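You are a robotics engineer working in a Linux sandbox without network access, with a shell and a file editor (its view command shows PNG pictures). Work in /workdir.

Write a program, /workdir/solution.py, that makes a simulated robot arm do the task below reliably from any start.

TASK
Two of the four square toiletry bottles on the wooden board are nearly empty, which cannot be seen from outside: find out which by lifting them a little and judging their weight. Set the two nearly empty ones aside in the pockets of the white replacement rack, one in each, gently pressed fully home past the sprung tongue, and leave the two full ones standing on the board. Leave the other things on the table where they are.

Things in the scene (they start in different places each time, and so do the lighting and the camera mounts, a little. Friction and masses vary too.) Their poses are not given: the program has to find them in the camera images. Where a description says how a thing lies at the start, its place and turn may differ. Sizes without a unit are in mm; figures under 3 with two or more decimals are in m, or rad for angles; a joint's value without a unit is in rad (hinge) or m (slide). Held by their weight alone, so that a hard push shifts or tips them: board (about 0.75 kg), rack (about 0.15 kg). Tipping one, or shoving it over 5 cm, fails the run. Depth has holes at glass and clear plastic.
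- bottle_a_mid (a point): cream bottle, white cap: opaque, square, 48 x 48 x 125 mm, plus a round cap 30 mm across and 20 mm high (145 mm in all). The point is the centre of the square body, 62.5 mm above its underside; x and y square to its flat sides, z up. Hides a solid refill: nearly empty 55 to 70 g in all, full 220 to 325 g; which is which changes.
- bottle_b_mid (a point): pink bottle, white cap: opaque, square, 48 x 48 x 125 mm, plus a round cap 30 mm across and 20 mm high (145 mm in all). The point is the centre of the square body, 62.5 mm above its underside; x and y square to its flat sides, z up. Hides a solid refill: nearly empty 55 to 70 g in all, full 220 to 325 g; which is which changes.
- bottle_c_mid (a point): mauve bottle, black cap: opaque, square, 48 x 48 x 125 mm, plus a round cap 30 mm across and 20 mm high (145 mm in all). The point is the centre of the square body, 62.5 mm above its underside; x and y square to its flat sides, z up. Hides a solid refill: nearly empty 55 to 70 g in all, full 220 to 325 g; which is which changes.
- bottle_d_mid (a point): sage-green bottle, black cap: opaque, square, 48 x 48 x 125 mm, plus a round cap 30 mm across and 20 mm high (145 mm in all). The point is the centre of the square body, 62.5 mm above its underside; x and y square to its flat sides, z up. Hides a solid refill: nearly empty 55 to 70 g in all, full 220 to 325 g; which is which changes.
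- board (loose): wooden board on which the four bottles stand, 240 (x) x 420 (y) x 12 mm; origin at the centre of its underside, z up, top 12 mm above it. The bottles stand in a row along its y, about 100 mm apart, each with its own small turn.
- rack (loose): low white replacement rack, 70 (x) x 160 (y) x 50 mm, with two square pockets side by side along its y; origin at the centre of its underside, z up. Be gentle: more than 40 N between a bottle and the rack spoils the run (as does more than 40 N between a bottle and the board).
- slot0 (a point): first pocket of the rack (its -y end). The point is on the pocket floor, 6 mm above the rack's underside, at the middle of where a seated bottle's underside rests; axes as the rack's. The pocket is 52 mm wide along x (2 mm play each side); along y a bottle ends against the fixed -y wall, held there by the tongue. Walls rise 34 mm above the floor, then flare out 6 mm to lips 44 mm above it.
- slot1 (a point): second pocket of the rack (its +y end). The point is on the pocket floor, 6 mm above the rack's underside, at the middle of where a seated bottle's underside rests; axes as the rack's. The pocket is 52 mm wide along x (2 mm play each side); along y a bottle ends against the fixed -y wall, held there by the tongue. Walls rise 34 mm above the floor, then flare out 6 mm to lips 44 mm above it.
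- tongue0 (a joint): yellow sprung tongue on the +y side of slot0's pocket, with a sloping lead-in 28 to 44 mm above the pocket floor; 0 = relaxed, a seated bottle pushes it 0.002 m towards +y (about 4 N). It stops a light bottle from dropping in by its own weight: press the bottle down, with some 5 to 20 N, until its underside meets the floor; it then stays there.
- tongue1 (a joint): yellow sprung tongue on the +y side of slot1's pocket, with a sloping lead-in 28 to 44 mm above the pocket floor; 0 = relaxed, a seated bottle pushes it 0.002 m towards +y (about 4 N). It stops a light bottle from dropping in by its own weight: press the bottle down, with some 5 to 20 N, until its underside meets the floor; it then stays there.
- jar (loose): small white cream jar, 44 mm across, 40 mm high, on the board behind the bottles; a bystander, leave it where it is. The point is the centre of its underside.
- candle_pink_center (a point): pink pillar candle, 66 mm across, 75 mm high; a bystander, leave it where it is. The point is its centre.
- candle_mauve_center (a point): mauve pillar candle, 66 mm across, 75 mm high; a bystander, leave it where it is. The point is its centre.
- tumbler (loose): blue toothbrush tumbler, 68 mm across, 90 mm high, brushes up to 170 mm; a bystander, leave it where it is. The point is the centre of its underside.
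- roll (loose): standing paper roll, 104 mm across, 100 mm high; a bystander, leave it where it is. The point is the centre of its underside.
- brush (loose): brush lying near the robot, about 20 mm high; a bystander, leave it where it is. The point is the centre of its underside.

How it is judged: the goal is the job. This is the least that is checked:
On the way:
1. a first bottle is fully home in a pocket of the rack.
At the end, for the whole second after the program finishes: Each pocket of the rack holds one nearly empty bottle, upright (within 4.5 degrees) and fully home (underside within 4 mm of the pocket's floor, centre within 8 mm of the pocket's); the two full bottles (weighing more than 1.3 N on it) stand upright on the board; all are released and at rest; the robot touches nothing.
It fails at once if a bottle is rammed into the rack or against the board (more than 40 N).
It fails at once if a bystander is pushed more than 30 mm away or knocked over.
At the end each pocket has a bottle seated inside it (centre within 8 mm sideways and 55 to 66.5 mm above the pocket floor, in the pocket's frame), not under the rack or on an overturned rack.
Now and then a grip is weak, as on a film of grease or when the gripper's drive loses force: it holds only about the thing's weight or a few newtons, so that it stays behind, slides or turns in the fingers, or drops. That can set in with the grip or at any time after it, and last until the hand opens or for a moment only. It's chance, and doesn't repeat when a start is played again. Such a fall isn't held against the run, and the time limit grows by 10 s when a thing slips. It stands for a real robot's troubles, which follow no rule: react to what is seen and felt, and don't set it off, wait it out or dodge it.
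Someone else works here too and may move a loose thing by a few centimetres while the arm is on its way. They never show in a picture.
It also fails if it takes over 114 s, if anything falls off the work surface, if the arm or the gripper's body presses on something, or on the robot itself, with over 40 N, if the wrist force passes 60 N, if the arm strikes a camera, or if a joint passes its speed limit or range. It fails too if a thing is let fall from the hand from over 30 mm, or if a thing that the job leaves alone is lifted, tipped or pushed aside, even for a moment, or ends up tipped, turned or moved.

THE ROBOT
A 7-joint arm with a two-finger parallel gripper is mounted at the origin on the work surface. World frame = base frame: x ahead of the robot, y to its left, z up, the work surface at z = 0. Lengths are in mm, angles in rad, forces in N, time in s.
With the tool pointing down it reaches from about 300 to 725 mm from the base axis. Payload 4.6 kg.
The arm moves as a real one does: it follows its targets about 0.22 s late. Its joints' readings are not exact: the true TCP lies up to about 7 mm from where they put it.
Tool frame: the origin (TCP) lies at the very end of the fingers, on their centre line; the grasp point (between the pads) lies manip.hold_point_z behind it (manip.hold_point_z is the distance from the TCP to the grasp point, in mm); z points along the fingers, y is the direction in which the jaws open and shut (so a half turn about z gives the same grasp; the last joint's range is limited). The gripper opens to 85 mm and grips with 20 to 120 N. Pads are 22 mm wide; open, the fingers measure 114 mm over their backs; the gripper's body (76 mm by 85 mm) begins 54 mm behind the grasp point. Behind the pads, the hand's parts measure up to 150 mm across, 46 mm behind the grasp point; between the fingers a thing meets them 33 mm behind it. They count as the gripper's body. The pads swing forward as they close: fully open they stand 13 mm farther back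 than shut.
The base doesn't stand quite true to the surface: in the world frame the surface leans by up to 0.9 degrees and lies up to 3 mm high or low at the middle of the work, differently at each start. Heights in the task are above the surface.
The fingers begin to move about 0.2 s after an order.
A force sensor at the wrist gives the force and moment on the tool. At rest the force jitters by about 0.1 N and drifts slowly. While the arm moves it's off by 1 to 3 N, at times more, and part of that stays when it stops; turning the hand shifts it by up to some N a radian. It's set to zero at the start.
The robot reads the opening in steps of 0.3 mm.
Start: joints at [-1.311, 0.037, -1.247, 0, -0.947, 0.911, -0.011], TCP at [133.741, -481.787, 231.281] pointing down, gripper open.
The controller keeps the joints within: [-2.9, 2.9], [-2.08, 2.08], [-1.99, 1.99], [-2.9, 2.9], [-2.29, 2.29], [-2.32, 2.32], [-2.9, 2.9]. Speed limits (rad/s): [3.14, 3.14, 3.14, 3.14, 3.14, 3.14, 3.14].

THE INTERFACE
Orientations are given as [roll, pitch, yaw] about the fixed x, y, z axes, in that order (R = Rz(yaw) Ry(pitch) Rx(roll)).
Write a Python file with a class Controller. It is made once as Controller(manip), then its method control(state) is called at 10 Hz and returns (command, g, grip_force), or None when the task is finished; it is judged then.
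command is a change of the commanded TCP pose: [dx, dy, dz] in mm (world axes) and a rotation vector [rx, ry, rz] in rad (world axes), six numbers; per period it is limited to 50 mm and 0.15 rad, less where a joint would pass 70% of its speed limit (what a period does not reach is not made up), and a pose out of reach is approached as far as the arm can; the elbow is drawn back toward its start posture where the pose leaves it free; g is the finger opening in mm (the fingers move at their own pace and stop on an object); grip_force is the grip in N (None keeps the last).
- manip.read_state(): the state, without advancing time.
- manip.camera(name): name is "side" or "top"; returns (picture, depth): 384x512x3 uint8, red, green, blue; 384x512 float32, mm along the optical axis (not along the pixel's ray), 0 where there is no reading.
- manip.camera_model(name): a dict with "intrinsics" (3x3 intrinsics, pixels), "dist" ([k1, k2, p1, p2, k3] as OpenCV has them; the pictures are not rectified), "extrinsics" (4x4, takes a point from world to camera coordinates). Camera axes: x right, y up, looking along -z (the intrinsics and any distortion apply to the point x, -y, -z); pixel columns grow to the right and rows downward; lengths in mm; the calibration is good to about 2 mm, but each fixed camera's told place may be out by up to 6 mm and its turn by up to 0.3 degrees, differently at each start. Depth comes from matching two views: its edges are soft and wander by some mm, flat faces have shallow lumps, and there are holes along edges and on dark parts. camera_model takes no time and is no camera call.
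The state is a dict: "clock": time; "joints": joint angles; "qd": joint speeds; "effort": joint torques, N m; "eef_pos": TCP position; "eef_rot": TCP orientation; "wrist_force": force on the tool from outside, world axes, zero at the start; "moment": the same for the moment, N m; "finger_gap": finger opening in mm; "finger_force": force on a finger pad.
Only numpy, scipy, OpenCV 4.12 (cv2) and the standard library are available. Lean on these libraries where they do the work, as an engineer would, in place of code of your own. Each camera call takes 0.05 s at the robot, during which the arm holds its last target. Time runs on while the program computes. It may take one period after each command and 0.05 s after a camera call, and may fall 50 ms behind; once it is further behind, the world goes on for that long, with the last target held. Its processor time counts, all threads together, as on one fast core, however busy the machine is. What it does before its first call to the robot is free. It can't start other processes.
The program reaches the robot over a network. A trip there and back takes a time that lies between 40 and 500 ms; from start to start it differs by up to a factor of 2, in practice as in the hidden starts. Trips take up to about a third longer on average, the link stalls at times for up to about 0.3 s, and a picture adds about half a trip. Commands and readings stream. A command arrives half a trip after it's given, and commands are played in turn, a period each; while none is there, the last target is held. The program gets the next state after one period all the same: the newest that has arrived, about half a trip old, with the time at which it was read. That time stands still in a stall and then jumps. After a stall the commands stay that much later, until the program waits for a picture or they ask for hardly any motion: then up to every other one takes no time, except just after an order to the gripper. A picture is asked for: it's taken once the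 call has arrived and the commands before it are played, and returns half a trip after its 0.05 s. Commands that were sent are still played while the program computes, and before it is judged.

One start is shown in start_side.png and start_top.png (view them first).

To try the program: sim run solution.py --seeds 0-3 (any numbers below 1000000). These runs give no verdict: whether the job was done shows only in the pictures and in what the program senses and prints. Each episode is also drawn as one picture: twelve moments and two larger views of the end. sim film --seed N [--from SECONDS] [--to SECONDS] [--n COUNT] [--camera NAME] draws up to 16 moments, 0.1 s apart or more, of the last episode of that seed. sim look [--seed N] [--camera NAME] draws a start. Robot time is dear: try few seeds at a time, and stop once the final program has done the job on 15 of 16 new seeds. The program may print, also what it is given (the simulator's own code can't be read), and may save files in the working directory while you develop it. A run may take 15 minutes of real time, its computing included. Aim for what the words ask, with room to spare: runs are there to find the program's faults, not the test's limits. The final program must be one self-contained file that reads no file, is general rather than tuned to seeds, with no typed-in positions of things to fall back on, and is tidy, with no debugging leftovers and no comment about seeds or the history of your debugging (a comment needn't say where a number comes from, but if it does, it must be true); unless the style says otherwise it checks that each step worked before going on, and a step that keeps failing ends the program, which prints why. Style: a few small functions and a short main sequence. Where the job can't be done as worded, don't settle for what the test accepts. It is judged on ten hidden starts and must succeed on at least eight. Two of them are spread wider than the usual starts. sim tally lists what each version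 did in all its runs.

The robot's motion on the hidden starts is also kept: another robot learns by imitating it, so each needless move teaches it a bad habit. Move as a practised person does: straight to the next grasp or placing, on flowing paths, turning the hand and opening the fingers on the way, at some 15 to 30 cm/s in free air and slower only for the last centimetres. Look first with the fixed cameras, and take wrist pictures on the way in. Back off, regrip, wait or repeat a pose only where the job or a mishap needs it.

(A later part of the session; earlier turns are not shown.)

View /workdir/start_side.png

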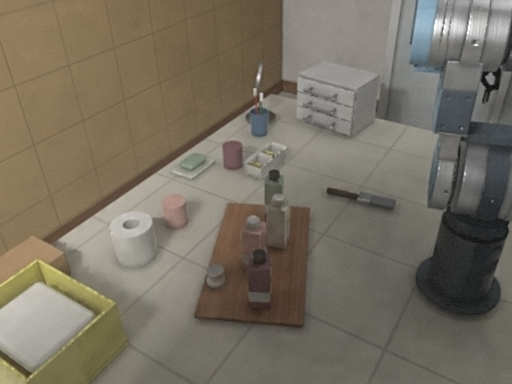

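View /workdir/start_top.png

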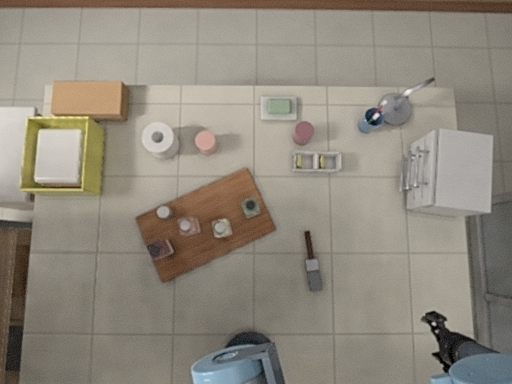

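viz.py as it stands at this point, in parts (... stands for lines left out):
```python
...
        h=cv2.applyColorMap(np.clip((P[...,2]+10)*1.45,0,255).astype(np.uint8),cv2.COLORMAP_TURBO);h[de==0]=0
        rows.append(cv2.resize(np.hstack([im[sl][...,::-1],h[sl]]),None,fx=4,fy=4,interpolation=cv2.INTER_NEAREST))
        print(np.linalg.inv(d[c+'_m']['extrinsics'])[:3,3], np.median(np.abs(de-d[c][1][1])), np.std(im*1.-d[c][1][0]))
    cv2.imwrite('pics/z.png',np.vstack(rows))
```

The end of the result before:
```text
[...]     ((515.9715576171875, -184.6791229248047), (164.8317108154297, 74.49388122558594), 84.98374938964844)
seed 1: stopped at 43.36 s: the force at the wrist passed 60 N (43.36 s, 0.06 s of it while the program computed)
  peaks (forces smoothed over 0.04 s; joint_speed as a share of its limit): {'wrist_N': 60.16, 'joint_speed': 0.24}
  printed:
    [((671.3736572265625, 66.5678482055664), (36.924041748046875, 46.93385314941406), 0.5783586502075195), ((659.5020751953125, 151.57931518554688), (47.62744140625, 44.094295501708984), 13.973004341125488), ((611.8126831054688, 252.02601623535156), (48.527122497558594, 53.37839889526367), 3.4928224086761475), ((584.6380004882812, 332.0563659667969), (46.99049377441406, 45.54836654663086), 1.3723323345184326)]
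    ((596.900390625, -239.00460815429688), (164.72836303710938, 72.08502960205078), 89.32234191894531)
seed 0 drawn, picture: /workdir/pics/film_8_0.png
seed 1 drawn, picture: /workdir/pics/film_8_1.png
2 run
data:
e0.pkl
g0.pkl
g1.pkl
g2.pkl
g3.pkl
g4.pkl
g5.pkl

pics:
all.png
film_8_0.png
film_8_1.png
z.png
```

View /workdir/pics/film_8_1.png

```bash
cd /workdir; cat > show.py <<'E'
import pickle,sys,numpy as np,cv2
np.set_printoptions(precision=2,suppress=True,linewidth=200)
d=pickle.load(open(sys.argv[1],'rb'))
print(d['models']['top']['extrinsics'][:3,3])
for i,(tag,st,p,y,g) in enumerate(d['log']):
  if i<125 or i>len(d['log'])-170:
    print(tag[:5],'%.2f'%st['clock'],p.round(1),(st['eef_pos']-p).round(1),st['wrist_force'],'%.1f %.1f'%(st['finger_gap'],st['finger_force']))
P=d['pics']
ims=[cv2.putText(p[2][0][...,::-1].copy(),p[0],(5,20),0,.6,(0,0,255)) for p in P[2:]]
while len(ims)%4: ims.append(ims[0]*0)
cv2.imwrite('pics/z.png',np.vstack([np.hstack(ims[i:i+4]) for i in range(0,len(ims),4)]))
E
python3 show.py data/e0.pkl
```

View /workdir/pics/z.png

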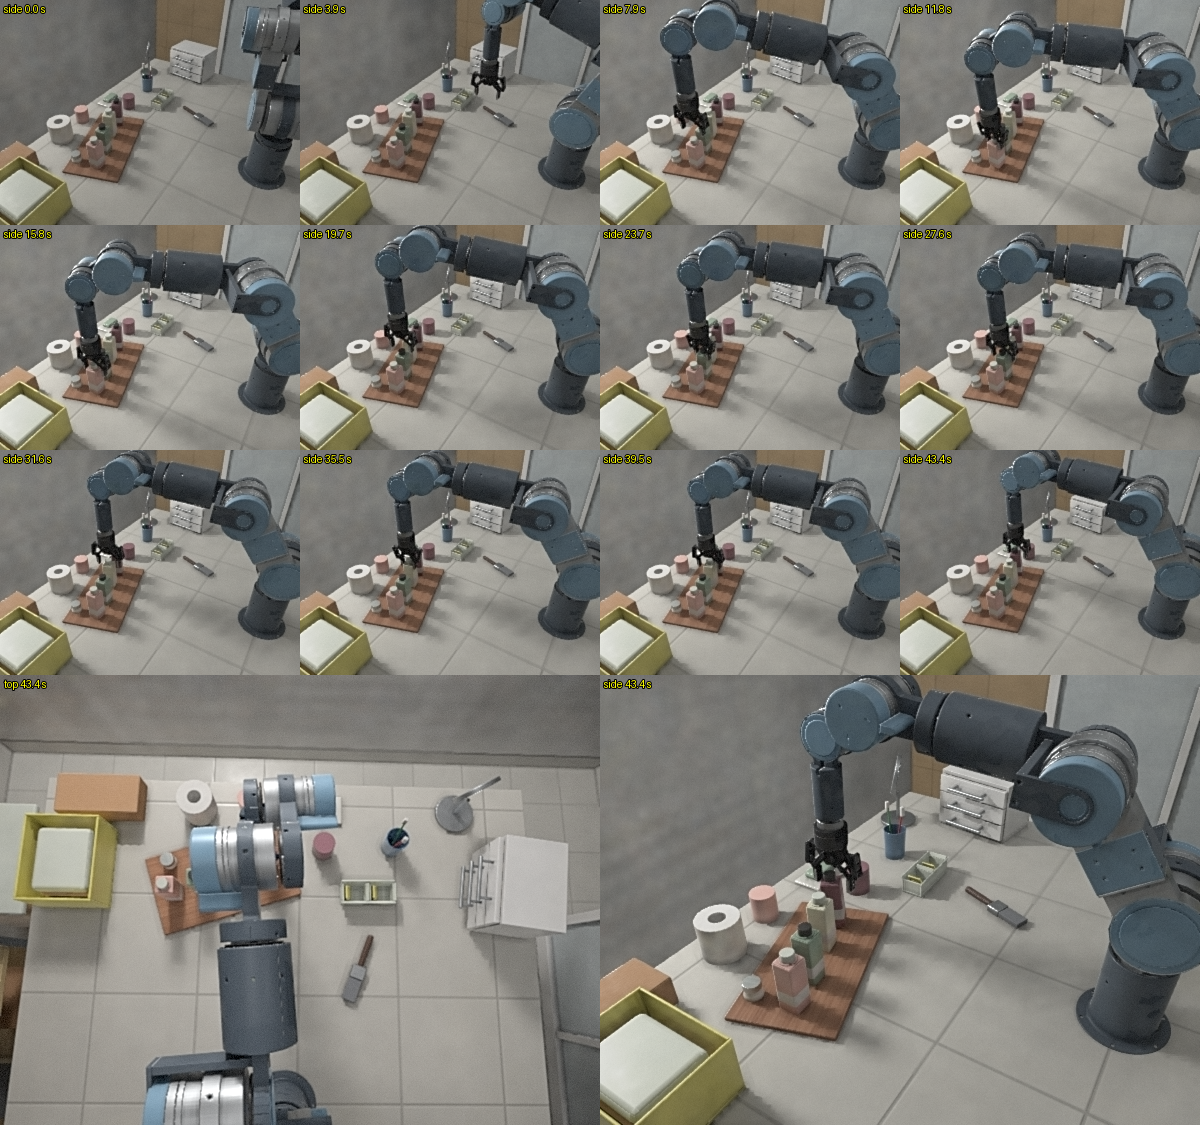

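```text
[  -28.55  -561.63 -1137.01]
trave 0.00 [ 134.  -480.6  231. ] [-0.3 -1.   0. ] [0. 0. 0.] 85.4 0.0
trave 0.62 [ 134.9 -477.7  230.9] [-1.2 -3.9  0.2] [ 0.09 -0.1   0.12] 85.4 0.0
trave 0.72 [ 136.4 -472.9  230.7] [-2.6 -8.7  0.4] [ 0.04 -0.07 -0.09] 85.4 0.0
trave 0.82 [ 138.3 -466.3  230.5] [ -4.6 -15.3   0.7] [-0.18 -0.26 -0.13] 85.4 0.0
trave 0.93 [ 140.8 -458.   230.2] [ -7.1 -23.3   1.4] [-0.06 -0.17 -0.24] 85.2 0.0
trave 1.02 [ 143.8 -448.2  229.8] [ -9.5 -31.4   1.6] [ 0.66  0.11 -0.22] 84.9 0.0
trave 1.12 [ 147.3 -436.8  229.4] [-11.9 -39.3   1.8] [-0.23 -0.04 -0.15] 84.9 0.0
trave 1.23 [ 151.1 -424.   228.9] [-14.1 -47.    2.1] [ 0.16 -0.24  0.03] 84.9 0.0
trave 1.32 [ 155.4 -409.8  228.3] [-16.3 -54.3   2.4] [-0.54 -0.16 -0.31] 84.9 0.0
trave 1.43 [ 160.1 -394.4  227.8] [-18.3 -61.3   2.7] [ 0.01 -0.23 -0.84] 84.9 0.0
trave 1.52 [ 165.1 -377.7  227.1] [-20.3 -67.9   3. ] [-0.52  0.13  0.16] 84.9 0.0
trave 1.62 [ 170.5 -360.   226.5] [-22.1 -74.1   3.2] [0.05 0.24 0.74] 84.9 0.0
trave 1.73 [ 176.1 -341.3  225.8] [-23.7 -79.9   3.5] [ 0.29  0.36 -0.35] 84.9 0.0
trave 1.82 [ 182.1 -321.6  225. ] [-25.3 -85.3   3.8] [ 0.06 -0.07  0.11] 84.9 0.0
trave 1.93 [ 188.3 -301.1  224.3] [-26.7 -90.3   4. ] [ 0.99  0.12 -0.12] 84.9 0.0
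trave 2.02 [ 194.7 -279.9  223.5] [-28.  -94.9   4.2] [ 0.48  0.04 -0.35] 84.9 0.0
trave 2.12 [ 201.3 -257.9  222.6] [ -29.7 -100.6    4.4] [-0.36 -0.34  0.57] 84.9 0.0
trave 2.23 [ 208.2 -235.4  221.8] [ -30.2 -102.8    4.6] [-0.42 -0.34  0.29] 84.9 0.0
trave 2.33 [ 215.1 -212.4  220.9] [ -31.1 -106.1    4.7] [0.32 0.52 0.28] 84.9 0.0
trave 2.42 [ 222.2 -188.9  220. ] [ -31.9 -109.     4.8] [ 0.21 -0.   -0.7 ] 84.9 0.0
trave 2.52 [ 229.4 -165.1  219.1] [ -33.1 -113.3    5. ] [-0.35 -0.48 -0.34] 84.9 0.0
trave 2.62 [ 236.7 -141.1  218.2] [ -33.1 -113.6    4.9] [ 0.56 -0.63 -0.09] 84.9 0.0
trave 2.73 [ 244.  -116.8  217.3] [ -33.5 -115.3    5. ] [ 0.84  0.5  -1.29] 84.9 0.0
trave 2.83 [251.4 -92.5 216.4] [ -33.7 -116.6    5. ] [0.16 0.37 0.01] 84.9 0.0
trave 2.92 [258.7 -68.2 215.5] [ -33.9 -117.6    4.9] [ 1.5  -0.4  -0.24] 84.9 0.0
trave 3.02 [266.  -44.  214.6] [ -34.  -118.1    4.9] [ 0.28 -1.12  1.26] 84.9 0.0
trave 3.12 [273.3 -20.  213.7] [ -34.  -118.2    4.8] [ 0.58  0.15 -0.33] 84.9 0.0
trave 3.23 [280.5   3.8 212.8] [ -33.9 -118.     4.8] [ 0.48 -1.23  0.11] 84.9 0.0
trave 3.33 [287.6  27.3 211.9] [ -33.7 -117.4    4.7] [ 1.48 -1.22 -0.43] 84.9 0.0
trave 3.42 [294.5  50.3 211. ] [ -34.1 -118.4    4.7] [-0.21 -0.48  0.48] 84.9 0.0
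trave 3.52 [301.4  72.9 210.2] [ -34.  -114.8    4.2] [ 1.2  -0.21 -0.97] 84.9 0.0
trave 3.62 [308.   94.8 209.4] [ -33.6 -113.     3.9] [ 0.09 -0.47 -1.22] 84.9 0.0
trave 3.73 [314.4 116.1 208.6] [ -32.8 -110.8    3.8] [-0.34 -0.37  0.02] 84.9 0.0
trave 3.83 [320.6 136.6 207.8] [ -31.6 -108.1    3.8] [ 1.6  -0.48  0.08] 84.9 0.0
trave 3.92 [326.6 156.2 207.1] [ -30.8 -105.     3.7] [ 0.42  0.04 -0.63] 84.9 0.0
trave 4.03 [332.2 174.9 206.3] [ -29.8 -101.3    3.6] [ 0.32  0.45 -0.02] 84.9 0.0
trave 4.12 [337.6 192.7 205.7] [-28.7 -97.3   3.5] [ 0.81 -1.3  -0.49] 84.9 0.0
trave 4.22 [342.6 209.3 205.1] [-27.4 -92.8   3.4] [ 1.03 -1.19  0.2 ] 84.9 0.0
trave 4.33 [347.3 224.7 204.5] [-26.1 -87.8   3.2] [ 0.38 -0.21 -0.1 ] 84.9 0.0
trave 4.42 [351.6 238.9 203.9] [-25.  -84.    3.1] [0.11 0.15 0.05] 84.9 0.0
trave 4.53 [355.4 251.7 203.5] [-23.  -76.7   2.9] [ 1.33  0.64 -0.58] 84.9 0.0
trave 4.62 [358.9 263.1 203. ] [-21.2 -70.5   2.6] [ 1.53 -0.77 -0.27] 84.9 0.0
trave 4.72 [361.9 273.  202.7] [-19.3 -63.8   2.4] [ 1.29 -0.27 -0.12] 84.9 0.0
trave 4.83 [364.4 281.2 202.4] [-17.3 -56.8   2.1] [ 1.12 -0.23 -0.74] 84.9 0.0
trave 4.92 [366.3 287.8 202.1] [-15.2 -49.3   1.8] [ 1.23 -0.21  0.22] 84.9 0.0
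trave 5.03 [367.8 292.6 201.9] [-12.9 -41.5   1.5] [ 1.32 -0.31 -0.46] 84.9 0.0
trave 5.12 [368.7 295.5 201.8] [-10.4 -33.3   1.2] [-0.1  -0.37 -0.72] 84.9 0.0
trave 5.22 [369.  296.5 201.8] [ -7.8 -25.4   1.1] [ 1.66 -0.86 -0.05] 84.9 0.0
hover 5.33 [369.  296.5 201.8] [ -5.  -16.6   0.8] [ 1.13 -0.22 -0.7 ] 84.9 0.0
hover 5.42 [369.  296.5 201.8] [ -3.  -10.2   0.6] [ 0.94 -0.17 -0.37] 84.9 0.0
hover 5.52 [369.  296.5 201.8] [-1.7 -5.8  0.4] [ 0.72 -0.63  0.26] 84.9 0.0
hover 5.62 [369.  296.5 201.8] [-0.7 -2.6  0.3] [ 0.89  0.   -0.09] 84.9 0.0
hover 5.72 [369.  296.5 201.8] [-0.3 -1.3  0.3] [ 1.27 -0.55  0.06] 84.9 0.0
hover 5.83 [369.  296.5 201.8] [-0.2 -0.7  0.3] [ 1.13 -0.48 -0.24] 84.9 0.0
down 5.92 [369.  296.5 199.5] [-0.1 -0.4  2.6] [ 1.29 -0.31 -0.  ] 84.9 0.0
down 6.64 [369.  296.5 193.2] [ 0.  -0.2  8.8] [ 1.22 -0.49 -0.05] 84.9 0.0
down 6.75 [369.  296.5 184.1] [ 0.  -0.2 17.9] [ 1.3  -0.24  0.07] 84.9 0.0
down 6.85 [369.  296.5 172.9] [ 0.  -0.2 29.1] [ 1.34 -0.45 -0.05] 84.9 0.0
down 6.95 [369.  296.5 160.8] [ 0.1 -0.1 40.2] [ 0.94 -0.3   0.54] 84.9 0.0
down 7.05 [369.  296.5 148.6] [ 0.2 -0.1 48.3] [ 1.18 -0.72  0.57] 84.9 0.0
down 7.15 [369.  296.5 137.5] [ 0.1 -0.1 52.7] [1.33 0.1  0.77] 84.9 0.0
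down 7.25 [369.  296.5 128.3] [ 0.1 -0.1 53. ] [ 0.85 -0.06 -0.37] 84.9 0.0
down 7.34 [369.  296.5 122.1] [ 0.2 -0.1 49.5] [ 1.91 -0.69  0.24] 84.9 0.0
down 7.45 [369.  296.5 119.8] [ 0.1 -0.1 39.3] [0.93 0.38 0.05] 84.9 0.0
open 7.54 [369.  296.5 119.8] [ 0.1 -0.1 28.9] [ 1.37  0.38 -0.26] 84.9 0.0
open 7.65 [369.  296.5 119.8] [ 0.1 -0.1 17.8] [ 0.66 -0.61 -0.31] 84.9 0.0
open 7.75 [369.  296.5 119.8] [ 0.  -0.2  9.7] [ 0.65 -0.14 -0.18] 84.9 0.0
open 7.84 [369.  296.5 119.8] [-0.  -0.2  4.9] [ 1.34 -0.23 -0.14] 84.9 0.0
open 7.95 [369.  296.5 119.8] [ 0.  -0.2  2.1] [ 1.15 -0.17 -0.07] 84.9 0.0
open 8.05 [369.  296.5 119.8] [ 0.1 -0.1  1.1] [ 1.18 -0.03 -0.31] 84.9 0.0
open 8.15 [369.  296.5 119.8] [ 0.1 -0.1  0.6] [ 1.08 -0.15  0.05] 84.9 0.0
open 8.25 [369.  296.5 119.8] [ 0.1 -0.1  0.5] [ 1.17 -0.42  0.19] 84.9 0.0
open 8.35 [369.  296.5 119.8] [ 0.1 -0.2  0.3] [ 0.98 -0.41  0.33] 84.9 0.0
open 8.45 [369.  296.5 119.8] [ 0.1 -0.2  0.3] [ 1.18 -0.15  0.27] 84.9 0.0
close 8.55 [369.  296.5 119.8] [ 0.1 -0.2  0.2] [ 0.97 -0.29 -0.07] 84.9 0.0
close 8.65 [369.  296.5 119.8] [ 0.1 -0.1  0.2] [ 1.2  -0.5  -0.11] 84.9 0.0
close 8.75 [369.  296.5 119.8] [ 0.2 -0.1  0.2] [ 1.06 -0.33 -0.1 ] 84.9 0.0
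close 8.84 [369.  296.5 119.8] [ 0.2 -0.1  0.1] [ 1.16 -0.33  0.11] 84.9 0.0
close 8.95 [369.  296.5 119.8] [ 0.2 -0.1  0.1] [ 0.91 -0.18 -0.15] 82.5 0.0
close 9.05 [369.  296.5 119.8] [ 0.2 -0.1  0.1] [ 1.11 -0.45 -0.01] 69.4 0.0
close 9.15 [369.  296.5 119.8] [ 0.1 -0.1  0.1] [ 2.45 -0.66  1.06] 55.0 1.0
close 9.25 [369.  296.5 119.8] [0.5 0.1 0.5] [ 1.14 -0.17 11.78] 47.3 58.6
close 9.35 [369.  296.5 119.8] [0.4 0.1 0.5] [ 1.43 -0.18 11.56] 47.3 58.7
close 9.45 [369.  296.5 119.8] [0.4 0.  0.5] [ 0.92 -0.54 11.32] 47.3 58.8
close 9.55 [369.  296.5 119.8] [0.4 0.  0.5] [ 1.1  -0.42 10.38] 47.3 58.8
close 9.65 [369.  296.5 119.8] [0.4 0.  0.5] [ 0.87 -0.75 10.12] 47.3 58.9
close 9.75 [369.  296.5 119.8] [0.4 0.  0.5] [ 0.97 -0.44  9.34] 47.3 58.9
close 9.84 [369.  296.5 119.8] [0.4 0.  0.5] [ 0.96 -0.68  9.33] 47.3 59.0
close 9.95 [369.  296.5 119.8] [0.4 0.  0.5] [ 1.   -0.21  8.74] 47.3 59.0
lift 10.05 [369.  296.5 120.8] [ 0.4  0.  -0.5] [ 0.81 -0.42  8.14] 47.3 59.1
lift 10.14 [369.  296.5 123.3] [ 0.4  0.  -3. ] [ 0.62 -0.21  7.96] 47.3 59.1
lift 10.25 [369.  296.5 126.3] [ 0.4  0.  -6. ] [ 0.57 -0.32  7.78] 47.3 59.2
lift 10.35 [369.  296.5 128.7] [ 0.4  0.  -8.4] [ 1.02 -0.31  5.95] 47.3 59.4
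lift 10.44 [369.  296.5 129.8] [ 0.2 -0.1 -9.4] [2.13 0.27 2.37] 47.0 60.1
held 10.55 [369.  296.5 129.8] [-0.3 -0.5 -8.7] [ 1.21 -0.33 -3.42] 47.0 60.9
held 10.65 [369.  296.5 129.8] [-0.2 -0.4 -6.2] [ 1.39 -0.47 -2.98] 47.0 60.9
held 10.74 [369.  296.5 129.8] [-0.1 -0.3 -3.7] [ 1.3  -0.67 -2.97] 47.0 60.9
held 10.85 [369.  296.5 129.8] [ 0.  -0.2 -1.5] [ 0.95 -0.41 -3.36] 47.0 60.9
held 10.95 [369.  296.5 129.8] [ 0.1 -0.2 -0.5] [ 1.21 -0.31 -3.28] 47.0 60.9
held 11.05 [369.  296.5 129.8] [ 0.  -0.2 -0.1] [ 1.25 -0.19 -3.33] 47.0 60.9
held 11.15 [369.  296.5 129.8] [ 0.  -0.2  0. ] [ 1.07 -0.23 -3.63] 47.0 60.9
held 11.25 [369.  296.5 129.8] [ 0.  -0.2  0.1] [ 1.12 -0.34 -3.44] 47.0 60.9
held 11.35 [369.  296.5 129.8] [ 0.  -0.2  0.2] [ 1.06 -0.25 -3.43] 47.0 60.9
held 11.45 [369.  296.5 129.8] [ 0.  -0.2  0.2] [ 0.92 -0.18 -3.41] 47.0 60.9
held 11.55 [369.  296.5 129.8] [ 0.  -0.2  0.2] [ 1.28 -0.06 -3.35] 47.0 60.9
held 11.65 [369.  296.5 129.8] [ 0.  -0.2  0.2] [ 1.03 -0.08 -3.31] 47.0 60.9
lower 11.75 [369.  296.5 129.5] [ 0.  -0.3  0.5] [ 1.14 -0.44 -3.37] 47.0 60.9
lower 12.47 [369.  296.5 128.8] [ 0.  -0.3  1.2] [ 1.1  -0.11 -3.36] 47.0 60.9
lower 12.57 [369.  296.5 127.7] [ 0.  -0.3  2.3] [ 1.12 -0.2  -3.57] 47.0 60.9
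lower 12.67 [369.  296.5 126.3] [ 0.  -0.3  3.7] [ 0.87 -0.39 -3.36] 47.0 60.9
lower 12.77 [369.  296.5 124.8] [ 0.  -0.3  5.2] [ 1.15 -0.41 -3.34] 47.0 60.9
lower 12.87 [369.  296.5 123.2] [ 0.  -0.3  6.8] [ 1.12 -0.27 -3.21] 47.0 60.9
lower 12.97 [369.  296.5 121.7] [ 0.  -0.3  7.7] [ 1.22 -0.48 -3.  ] 47.0 60.9
lower 13.07 [369.  296.5 120.4] [ 0.1 -0.2  7.9] [ 1.46 -0.09 -3.15] 47.0 60.9
lower 13.17 [369.  296.5 119.3] [ 0.1 -0.2  7.5] [ 1.06 -0.13 -2.91] 47.0 60.9
lower 13.27 [369.  296.5 118.5] [ 0.  -0.2  6.6] [ 0.88 -0.05 -3.26] 47.0 60.9
lower 13.36 [369.  296.5 118.3] [ 0.  -0.2  5.4] [ 1.14 -0.22 -3.22] 47.0 60.9
set 13.47 [369.  296.5 118.3] [-0.  -0.2  3.8] [ 0.89  0.   -3.05] 47.0 60.9
set 13.57 [369.  296.5 118.3] [ 0.  -0.2  2.5] [ 0.79 -0.1  -3.18] 47.0 60.9
set 13.67 [369.  296.5 118.3] [0.3 0.  2. ] [ 0.4  -1.5  11.76] 47.0 62.0
set 13.76 [369.  296.5 118.3] [0.4 0.2 1.9] [-0.72 -2.29 19.39] 47.0 62.5
set 13.87 [369.  296.5 118.3] [0.5 0.2 1.9] [-1.41 -2.79 23.67] 47.0 62.8
set 13.96 [369.  296.5 118.3] [0.6 0.3 1.8] [-1.86 -2.9  25.37] 47.0 62.9
set 14.07 [369.  296.5 118.3] [0.6 0.3 1.8] [-1.75 -2.95 25.88] 47.0 63.0
set 14.17 [369.  296.5 118.3] [0.6 0.3 1.8] [-1.83 -2.87 26.32] 47.0 63.0
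relea 37.98 [418.7 111.8 117.5] [ 0.  -0.2  0.2] [ 0.59 -0.2   0.32] 84.9 0.0
relea 38.08 [418.7 111.8 117.5] [ 0.1 -0.2  0.2] [0.52 0.1  0.3 ] 84.9 0.0
relea 38.17 [418.7 111.8 117.5] [ 0.1 -0.2  0.2] [ 0.69 -0.18  0.13] 84.9 0.0
relea 38.27 [418.7 111.8 117.5] [ 0.1 -0.1  0.2] [ 0.55 -0.14 -0.01] 84.9 0.0
relea 38.38 [418.7 111.8 117.5] [ 0.1 -0.1  0.2] [ 0.66 -0.22 -0.08] 84.9 0.0
up 38.48 [418.7 111.8 121. ] [ 0.1 -0.1 -3.4] [ 0.74 -0.14  0.21] 84.9 0.0
up 38.58 [418.7 111.8 130.5] [  0.1  -0.1 -12.8] [ 0.73 -0.09  0.24] 84.9 0.0
up 38.67 [418.7 111.8 143.9] [  0.1  -0.1 -26.2] [0.6  0.   0.15] 84.9 0.0
up 38.77 [418.7 111.8 159.2] [  0.1  -0.1 -41.6] [ 0.81 -0.07  0.23] 84.9 0.0
up 38.88 [418.7 111.8 174.5] [ -0.2  -0.2 -55.9] [ 0.38  0.08 -0.39] 84.9 0.0
up 38.98 [418.7 111.8 187.9] [ -0.1  -0.2 -63.7] [ 0.86  0.27 -0.54] 84.9 0.0
up 39.07 [418.7 111.8 197.4] [ -0.   -0.2 -64.4] [ 0.47  0.43 -0.31] 84.9 0.0
up 39.17 [418.7 111.8 201. ] [  0.2  -0.1 -55.4] [-0.22  0.63 -0.69] 84.9 0.0
trave 39.27 [422.2 105.2 200.9] [ -3.1   6.5 -40. ] [ 0.56  0.29 -0.65] 84.9 0.0
trave 39.38 [431.1  88.8 200.8] [-12.   22.9 -26. ] [ 0.52 -0.01  0.5 ] 84.9 0.0
trave 39.48 [442.7  67.5 200.7] [-23.5  44.2 -14.2] [-0.31  0.52  0.75] 84.9 0.0
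trave 39.58 [454.2  46.1 200.6] [-35.   65.3  -6.1] [ 0.43  0.53 -0.03] 84.9 0.0
trave 39.67 [463.1  29.7 200.5] [-42.3  78.4  -1.9] [0.55 0.81 0.65] 84.9 0.0
trave 39.77 [466.7  23.1 200.5] [-41.6  75.6  -0.4] [-0.56  0.23  0.07] 84.9 0.0
hover 39.88 [466.7  23.1 200.5] [-33.1  60.7   0.3] [ 0.7   0.02 -0.32] 84.9 0.0
hover 39.97 [466.7  23.1 200.5] [-23.8  44.1   0.4] [-0.46  0.25 -0.22] 84.9 0.0
hover 40.08 [466.7  23.1 200.5] [-13.4  24.9   0.4] [-0.78 -0.1  -0.04] 84.9 0.0
hover 40.17 [466.7  23.1 200.5] [-6.6 11.8  0.3] [0.39 0.03 0.28] 84.9 0.0
hover 40.27 [466.7  23.1 200.5] [-3.1  4.9  0.3] [-0.04  0.39  0.51] 84.9 0.0
hover 40.37 [466.7  23.1 200.5] [-1.6  2.1  0.3] [-0.21  0.24  0.08] 84.9 0.0
down 40.48 [466.7  23.1 198.2] [-0.7  0.8  2.6] [-0.3   0.15  0.06] 84.9 0.0
down 41.20 [466.7  23.1 192. ] [-0.1 -0.2  8.8] [-0.36  0.57  0.  ] 84.9 0.0
down 41.30 [466.7  23.1 182.8] [-0.  -0.2 17.9] [-0.34  0.53 -0.02] 84.9 0.0
down 41.40 [466.7  23.1 171.6] [-0.  -0.2 29.1] [-0.35  0.22  0.21] 84.9 0.0
down 41.50 [466.7  23.1 159.5] [ 0.3 -0.2 40.5] [-0.42  0.41  0.17] 84.9 0.0
down 41.60 [466.7  23.1 147.4] [ 0.4 -0.2 48.6] [-0.09  0.1   0.25] 84.9 0.0
down 41.70 [466.7  23.1 136.2] [ 0.3 -0.1 52.9] [ 0.04 -0.15  0.19] 84.9 0.0
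down 41.80 [466.7  23.1 127. ] [ 0.2 -0.2 53.1] [-0.59 -0.07  0.67] 84.9 0.0
down 41.90 [466.7  23.1 120.8] [ 0.2 -0.2 48.5] [-0.3  -0.49  0.65] 84.9 0.0
down 42.00 [466.7  23.1 118.5] [ 0.2 -0.2 39.5] [ 0.23  0.06 -0.26] 84.9 0.0
open 42.10 [466.7  23.1 118.5] [ 0.2 -0.2 28.5] [-0.62  0.24  0.1 ] 84.9 0.0
open 42.19 [466.7  23.1 118.5] [ 0.1 -0.2 19.2] [ 0.43  0.32 -0.12] 84.9 0.0
open 42.30 [466.7  23.1 118.5] [ 0.  -0.2 10.2] [ 0.29 -0.25 -0.15] 84.9 0.0
open 42.40 [466.7  23.1 118.5] [ 0.  -0.2  4.8] [-0.42  0.28 -0.14] 84.9 0.0
open 42.50 [466.7  23.1 118.5] [ 0.  -0.2  2.2] [-0.48 -0.15 -0.18] 84.9 0.0
open 42.60 [466.7  23.1 118.5] [ 0.1 -0.2  1.1] [-0.35 -0.08  0.08] 84.9 0.0
open 42.70 [466.7  23.1 118.5] [ 0.1 -0.2  0.7] [-0.1   0.17  0.19] 84.9 0.0
open 42.80 [466.7  23.1 118.5] [ 0.1 -0.2  0.4] [-0.14  0.14  0.15] 84.9 0.0
open 42.89 [466.7  23.1 118.5] [ 0.1 -0.2  0.4] [-0.11  0.24  0.29] 84.9 0.0
open 43.00 [466.7  23.1 118.5] [ 0.1 -0.2  0.3] [-0.24  0.05  0.27] 84.9 0.0
close 43.10 [466.7  23.1 118.5] [ 0.1 -0.2  0.3] [-0.12 -0.07  0.14] 84.9 0.0
close 43.20 [466.7  23.1 118.5] [ 0.1 -0.2  0.2] [-0.36  0.33 -0.  ] 84.9 0.0
close 43.30 [466.7  23.1 118.5] [ 0.1 -0.2  0.2] [-0.2   0.01  0.33] 84.9 0.0
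close 43.40 [466.7  23.1 118.5] [ 0.1 -0.2  0.2] [-0.07 -0.07  0.29] 84.9 0.0
close 43.49 [466.7  23.1 118.5] [ 0.1 -0.2  0.2] [-0.11  0.22 -0.02] 84.4 0.0
close 43.60 [466.7  23.1 118.5] [ 0.1 -0.2  0.2] [-0.44  0.16  0.2 ] 70.5 0.0
close 43.70 [466.7  23.1 118.5] [ 0.2 -0.2  0.2] [-0.01  0.35  0.31] 56.1 0.1
close 43.80 [466.7  23.1 118.5] [ 0.7 -0.1  0.4] [ 0.01  1.15 13.24] 47.0 58.9
close 43.88 [466.7  23.1 118.5] [ 0.7 -0.1  0.4] [ 0.07  0.7  12.85] 47.0 59.0
close 44.00 [466.7  23.1 118.5] [ 0.7 -0.1  0.4] [ 0.05  0.91 12.85] 47.0 59.0
close 44.09 [466.7  23.1 118.5] [ 0.7 -0.1  0.4] [ 0.03  0.98 12.77] 47.0 59.0
close 44.20 [466.7  23.1 118.5] [ 0.7 -0.1  0.4] [-0.1   0.98 12.88] 47.0 59.0
close 44.29 [466.7  23.1 118.5] [ 0.7 -0.1  0.4] [ 0.06  0.91 13.04] 47.0 59.0
close 44.40 [466.7  23.1 118.5] [ 0.7 -0.1  0.4] [ 0.1   0.94 12.8 ] 47.0 59.0
close 44.50 [466.7  23.1 118.5] [ 0.7 -0.1  0.4] [ 0.06  0.86 12.95] 47.0 59.0
lift 44.59 [466.7  23.1 119.6] [ 0.7 -0.1 -0.6] [ 0.25  0.96 13.03] 47.0 59.0
lift 44.70 [466.7  23.1 122. ] [ 0.7 -0.1 -3.1] [-0.2   0.97 12.78] 47.0 59.0
lift 44.79 [466.7  23.1 125. ] [ 0.7 -0.1 -6. ] [-0.04  0.91 12.87] 47.0 59.0
lift 44.90 [466.7  23.1 127.5] [ 0.7 -0.1 -8.5] [-0.26  0.85 12.98] 47.0 59.0
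lift 45.00 [466.7  23.1 128.5] [ 0.6 -0.1 -9.5] [1.22 1.15 8.53] 47.0 59.7
held 45.10 [466.7  23.1 128.5] [ 0.1 -0.2 -9. ] [-0.37  0.15 -0.98] 47.0 61.0
held 45.20 [466.7  23.1 128.5] [-0.1 -0.2 -6.8] [-0.23 -0.25 -0.6 ] 47.0 61.0
held 45.30 [466.7  23.1 128.5] [-0.  -0.2 -4. ] [-0.62  0.3  -0.99] 47.0 61.0
held 45.35 [466.7  23.1 128.5] [ 0.1 -0.2 -2.8] [-0.26 -0.05 -0.58] 47.0 61.0
held 45.50 [466.7  23.1 128.5] [ 0.1 -0.2 -0.7] [-0.47 -0.13 -0.78] 47.0 61.0
held 45.60 [466.7  23.1 128.5] [ 0.1 -0.2 -0.2] [-0.13  0.37 -0.73] 47.0 61.0
held 45.70 [466.7  23.1 128.5] [ 0.  -0.2  0. ] [-0.41 -0.01 -0.61] 47.0 61.0
held 45.80 [466.7  23.1 128.5] [ 0.  -0.2  0.1] [-0.53 -0.01 -0.67] 47.0 61.0
held 45.90 [466.7  23.1 128.5] [ 0.  -0.2  0.2] [-0.19  0.25 -0.83] 47.0 61.0
held 46.00 [466.7  23.1 128.5] [ 0.  -0.2  0.2] [-0.37  0.22 -0.81] 47.0 61.0
held 46.10 [466.7  23.1 128.5] [ 0.  -0.2  0.2] [-0.62  0.17 -0.6 ] 47.0 61.0
held 46.20 [466.7  23.1 128.5] [ 0.  -0.2  0.2] [-0.28  0.12 -0.79] 47.0 61.0
up 46.30 [466.7  23.1 134.4] [ 0.  -0.2 -5.7] [-0.29  0.25 -0.89] 47.0 61.0
up 47.03 [466.7  23.1 148.6] [  0.   -0.2 -19.8] [-0.27  0.37 -0.73] 47.0 61.0
up 47.13 [466.7  23.1 165.4] [  0.   -0.2 -36.7] [-0.28  0.24 -0.89] 47.0 61.0
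up 47.23 [466.7  23.1 179.6] [ -0.   -0.2 -50.5] [-0.38  0.36 -1.18] 47.0 61.0
up 47.33 [466.7  23.1 185.5] [ -0.1  -0.2 -53.2] [ 0.06  0.17 -1.26] 47.0 61.0
carry 47.43 [467.2  20.8 185.4] [ -0.6   2.1 -44.5] [ 0.19  0.21 -1.15] 47.0 61.0
carry 47.53 [468.8  14.2 185.1] [ -1.9   8.7 -31.3] [-0.21 -0.35 -1.37] 47.0 61.0
carry 47.63 [471.2   4.  184.6] [ -4.1  19.  -17.3] [-0.79  0.12 -0.79] 47.0 61.0
carry 47.73 [474.4  -9.3 184. ] [-7.1 32.1 -6.7] [-0.4   0.57 -0.34] 47.0 61.0
carry 47.83 [478.1 -25.1 183.2] [-10.7  46.7  -1.2] [ 0.18  0.79 -0.47] 47.0 61.0
carry 47.93 [482.3 -42.6 182.4] [-14.2  60.    2. ] [ 0.45  1.   -0.33] 47.0 61.0
carry 48.03 [486.7 -61.4 181.5] [-17.6  71.6   3.1] [-0.05  1.    0.18] 47.0 61.0
carry 48.13 [491.3 -80.8 180.6] [-19.3  80.5   3.8] [ 0.12  0.4  -0.67] 47.0 61.0
carry 48.23 [ 495.9 -100.1  179.6] [-20.5  86.6   4.2] [-0.44 -0.12 -0.99] 47.0 61.0
carry 48.33 [ 500.4 -118.9  178.7] [-21.2  89.9   4.5] [ 0.85  0.28 -0.05] 47.0 61.0
carry 48.43 [ 504.5 -136.5  177.9] [-21.2  90.3   4.5] [ 0.87  0.23 -1.33] 47.0 61.0
carry 48.53 [ 508.3 -152.2  177.1] [-20.5  87.7   4.4] [-0.8  -0.1  -0.34] 47.0 61.0
carry 48.63 [ 511.4 -165.5  176.5] [-19.1  82.1   4.2] [ 1.21 -1.72 -0.24] 47.0 61.0
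carry 48.73 [ 513.9 -175.7  176. ] [-17.1  73.4   3.7] [ 1.21 -1.22 -1.36] 47.0 61.0
carry 48.83 [ 515.4 -182.3  175.7] [-14.4  61.8   3.2] [ 0.58 -0.74 -0.97] 47.0 61.0
carry 48.93 [ 516.  -184.7  175.6] [-11.   47.2   2.5] [ 1.67 -1.12 -0.85] 47.0 61.0
rack 49.02 [ 516.  -184.7  175.6] [-7.7 33.4  1.8] [ 2.55 -1.18 -0.26] 47.0 61.0
rack 49.13 [ 516.  -184.7  175.6] [-4.5 19.8  1.2] [ 1.3  -0.27 -0.19] 47.0 61.0
rack 49.23 [ 516.  -184.7  175.6] [-2.4 10.4  0.7] [ 0.81  0.   -0.78] 47.0 61.0
rack 49.33 [ 516.  -184.7  175.6] [-1.1  4.7  0.4] [ 1.78  0.04 -0.27] 47.0 61.0
rack 49.43 [ 516.  -184.7  175.6] [-0.5  1.9  0.3] [ 1.33 -0.71 -0.39] 47.0 61.0
rack 49.53 [ 516.  -184.7  175.6] [-0.2  0.7  0.3] [ 1.34 -0.55 -0.36] 47.0 61.0
rack 49.63 [ 516.  -184.7  175.6] [-0.1  0.3  0.3] [ 1.51 -0.36 -0.66] 47.0 61.0
rack 49.73 [ 516.  -184.7  175.6] [-0.   0.1  0.3] [ 1.55 -0.42 -0.57] 47.0 61.0
carry 49.83 [ 515.4 -182.3  175.7] [ 0.6 -2.4  0.2] [ 1.61 -0.42 -0.59] 47.0 61.0
carry 50.56 [ 513.9 -175.7  176. ] [ 2.2 -9.2 -0.1] [ 1.54 -0.27 -0.77] 47.0 61.0
carry 50.66 [ 511.4 -165.5  176.5] [  4.6 -19.4  -0.6] [ 1.76 -0.33 -0.6 ] 47.0 61.0
carry 50.73 [ 508.3 -152.2  177.1] [  7.7 -32.7  -1.3] [ 1.39 -0.31 -0.5 ] 47.0 61.0
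carry 50.73 [ 504.5 -136.5  177.9] [ 11.4 -48.4  -2. ] [ 1.39 -0.31 -0.5 ] 47.0 61.0
carry 50.96 [ 500.4 -118.9  178.7] [ 14.5 -61.5  -2.5] [ 1.24 -0.1  -0.55] 47.0 61.0
carry 51.06 [ 495.9 -100.1  179.6] [ 18.4 -77.6  -3.3] [ 1.46 -1.   -0.88] 47.0 61.0
carry 51.16 [491.3 -80.8 180.6] [ 21.9 -92.2  -4.1] [ 1.7  -0.8  -1.03] 47.0 61.0
carry 51.26 [486.7 -61.4 181.5] [  24.4 -102.6   -4.6] [ 1.81 -0.99 -0.27] 47.0 61.0
carry 51.36 [482.3 -42.6 182.4] [  26.  -109.    -4.9] [ 1.8  -0.8  -0.85] 47.0 61.0
carry 51.46 [478.1 -25.1 183.2] [  26.8 -111.5   -4.9] [ 1.47 -0.49 -0.95] 47.0 61.0
carry 51.56 [474.4  -9.3 184. ] [  26.6 -110.3   -4.8] [ 1.23  0.03 -1.28] 47.0 61.0
carry 51.66 [471.2   4.  184.6] [  25.5 -105.3   -4.6] [ 0.2  -0.17 -1.82] 47.0 61.0
carry 51.76 [468.8  14.2 185.1] [ 23.5 -96.7  -4.2] [ 0.1  -0.17 -0.81] 47.0 61.0
carry 51.86 [467.2  20.8 185.4] [ 20.6 -84.4  -3.6] [ 0.05 -0.92 -0.59] 47.0 61.0
carry 51.96 [466.7  23.1 185.5] [ 16.8 -68.3  -2.8] [-0.55 -0.25 -1.79] 47.0 61.0
back 52.06 [466.7  23.1 183.1] [ 12.6 -51.1   0.4] [-0.12  0.77 -0.58] 47.0 61.0
back 52.15 [466.7  23.1 176.6] [  9.1 -36.9   7.5] [ 0.19  0.24 -0.43] 47.0 61.0
back 52.26 [466.7  23.1 167.5] [  5.6 -22.6  17.3] [-0.21  0.65 -0.77] 47.0 61.0
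back 52.36 [466.7  23.1 157. ] [  3.2 -12.6  28.2] [-0.47  0.48 -0.92] 47.0 61.0
back 52.46 [466.7  23.1 146.5] [ 1.5 -6.  38.9] [-0.48  0.18  0.42] 47.0 61.0
back 52.56 [466.7  23.1 137.4] [ 0.7 -2.7 47.2] [-0.03 -0.17 -0.09] 47.0 61.0
back 52.66 [466.7  23.1 131. ] [ 0.1 -1.3 50.5] [-0.11  0.51 -0.55] 47.0 61.0
back 52.76 [466.7  23.1 128.5] [-0.4 -0.8 46.9] [-0.09  0.68 -0.54] 47.0 61.0
lower 52.86 [466.7  23.1 128.2] [-0.  -0.5 39.3] [ 0.47  0.36 -0.23] 47.0 61.0
lower 52.96 [466.7  23.1 127.5] [ 0.1 -0.4 30.5] [-0.26 -0.3   0.13] 47.0 61.0
lower 53.06 [466.7  23.1 126.4] [ 0.  -0.3 22. ] [-0.07  0.03 -0.5 ] 47.0 61.0
lower 53.16 [466.7  23.1 125.1] [-0.  -0.3 14.9] [-0.19  0.09 -0.29] 47.0 61.0
lower 53.26 [466.7  23.1 123.5] [-0.1 -0.2 10.5] [-0.39 -0.18 -0.93] 47.0 61.0
lower 53.36 [466.7  23.1 122. ] [-0.  -0.2  8.6] [-0.33  0.28 -0.84] 47.0 61.0
lower 53.46 [466.7  23.1 120.5] [ 0.1 -0.2  8.1] [-0.36  0.17  0.06] 47.0 61.0
lower 53.56 [466.7  23.1 119.1] [ 0.1 -0.2  7.9] [-0.21 -0.05 -0.73] 47.0 61.0
lower 53.66 [466.7  23.1 118. ] [ 0.1 -0.2  7.5] [-0.04  0.41 -0.66] 47.0 61.0
lower 53.75 [466.7  23.1 117.3] [ 0.1 -0.2  6.8] [-0.51  0.08 -0.46] 47.0 61.0
lower 53.86 [466.7  23.1 117. ] [ 0.1 -0.2  5.4] [-0.29  0.04 -0.65] 47.0 61.0
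set 53.96 [466.7  23.1 117. ] [ 0.  -0.2  3.9] [-0.43  0.08 -0.59] 47.0 61.0
set 54.06 [466.7  23.1 117. ] [ 0.  -0.2  2.6] [-0.45  0.2  -0.27] 47.0 61.0
set 54.16 [466.7  23.1 117. ] [ 0.2 -0.2  1.9] [-1.44  0.15 11.91] 47.0 61.4
set 54.26 [466.7  23.1 117. ] [ 0.4 -0.2  1.8] [-2.57 -0.42 20.96] 47.0 61.6
set 54.36 [466.7  23.1 117. ] [ 0.6 -0.2  1.7] [-3.4  -0.13 25.18] 47.0 61.7
set 54.46 [466.7  23.1 117. ] [ 0.6 -0.2  1.7] [-3.87 -0.2  26.97] 47.0 61.7
set 54.56 [466.7  23.1 117. ] [ 0.7 -0.2  1.7] [-4.09 -0.2  28.47] 47.0 61.7
set 54.66 [466.7  23.1 117. ] [ 0.7 -0.2  1.7] [-4.46 -0.09 29.25] 47.0 61.7
relea 54.76 [466.7  23.1 117. ] [ 0.7 -0.2  1.7] [-4.58 -0.25 29.78] 47.0 61.7
relea 54.86 [466.7  23.1 117. ] [ 0.7 -0.2  1.3] [ 0.33  0.13 -0.51] 46.7 61.4
relea 54.96 [466.7  23.1 117. ] [ 0.8 -0.2  0.8] [-0.49  0.35  9.59] 46.7 62.8
relea 55.06 [466.7  23.1 117. ] [ 0.8 -0.2  0.8] [-0.68  0.31  9.35] 46.7 62.8
relea 55.16 [466.7  23.1 117. ] [ 0.8 -0.2  0.8] [-0.58  0.17  9.26] 46.7 62.8
relea 55.26 [466.7  23.1 117. ] [ 0.3 -0.2  0.3] [-0.65  0.21  0.33] 59.8 0.0
relea 55.36 [466.7  23.1 117. ] [ 0.2 -0.2  0.2] [-0.52  0.16  0.21] 74.0 0.0
relea 55.46 [466.7  23.1 117. ] [ 0.2 -0.2  0.2] [-0.28  0.4   0.14] 84.9 0.0
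relea 55.56 [466.7  23.1 117. ] [ 0.3 -0.2  0.2] [-0.26  0.17 -0.06] 84.9 0.0
relea 55.66 [466.7  23.1 117. ] [ 0.2 -0.2  0.2] [-0.07  0.2   0.02] 84.9 0.0
relea 55.76 [466.7  23.1 117. ] [ 0.1 -0.2  0.2] [-0.02  0.24  0.13] 84.9 0.0
relea 55.86 [466.7  23.1 117. ] [ 0.1 -0.2  0.2] [-0.28  0.11  0.12] 84.9 0.0
up 55.96 [466.7  23.1 120.6] [ 0.  -0.2 -3.4] [-0.4   0.35 -0.07] 84.9 0.0
up 56.06 [466.7  23.1 130.1] [  0.   -0.2 -12.9] [-0.3   0.34  0.18] 84.9 0.0
up 56.15 [466.7  23.1 143.4] [  0.   -0.2 -26.3] [-0.25  0.13  0.29] 84.9 0.0
up 56.26 [466.7  23.1 158.8] [ -0.1  -0.2 -41.6] [-0.17  0.15  0.2 ] 84.9 0.0
up 56.35 [466.7  23.1 174.1] [ -0.5  -0.2 -56.5] [-0.12  0.49 -0.68] 84.9 0.0
up 56.46 [466.7  23.1 187.5] [ -0.1  -0.2 -64.8] [-0.49  0.04 -0.41] 84.9 0.0
up 56.56 [466.7  23.1 196.9] [ -0.1  -0.2 -65.2] [ 0.27 -0.4  -0.52] 84.9 0.0
up 56.66 [466.7  23.1 200.5] [  0.2  -0.1 -56.4] [ 0.5   0.7  -0.82] 84.9 0.0
```

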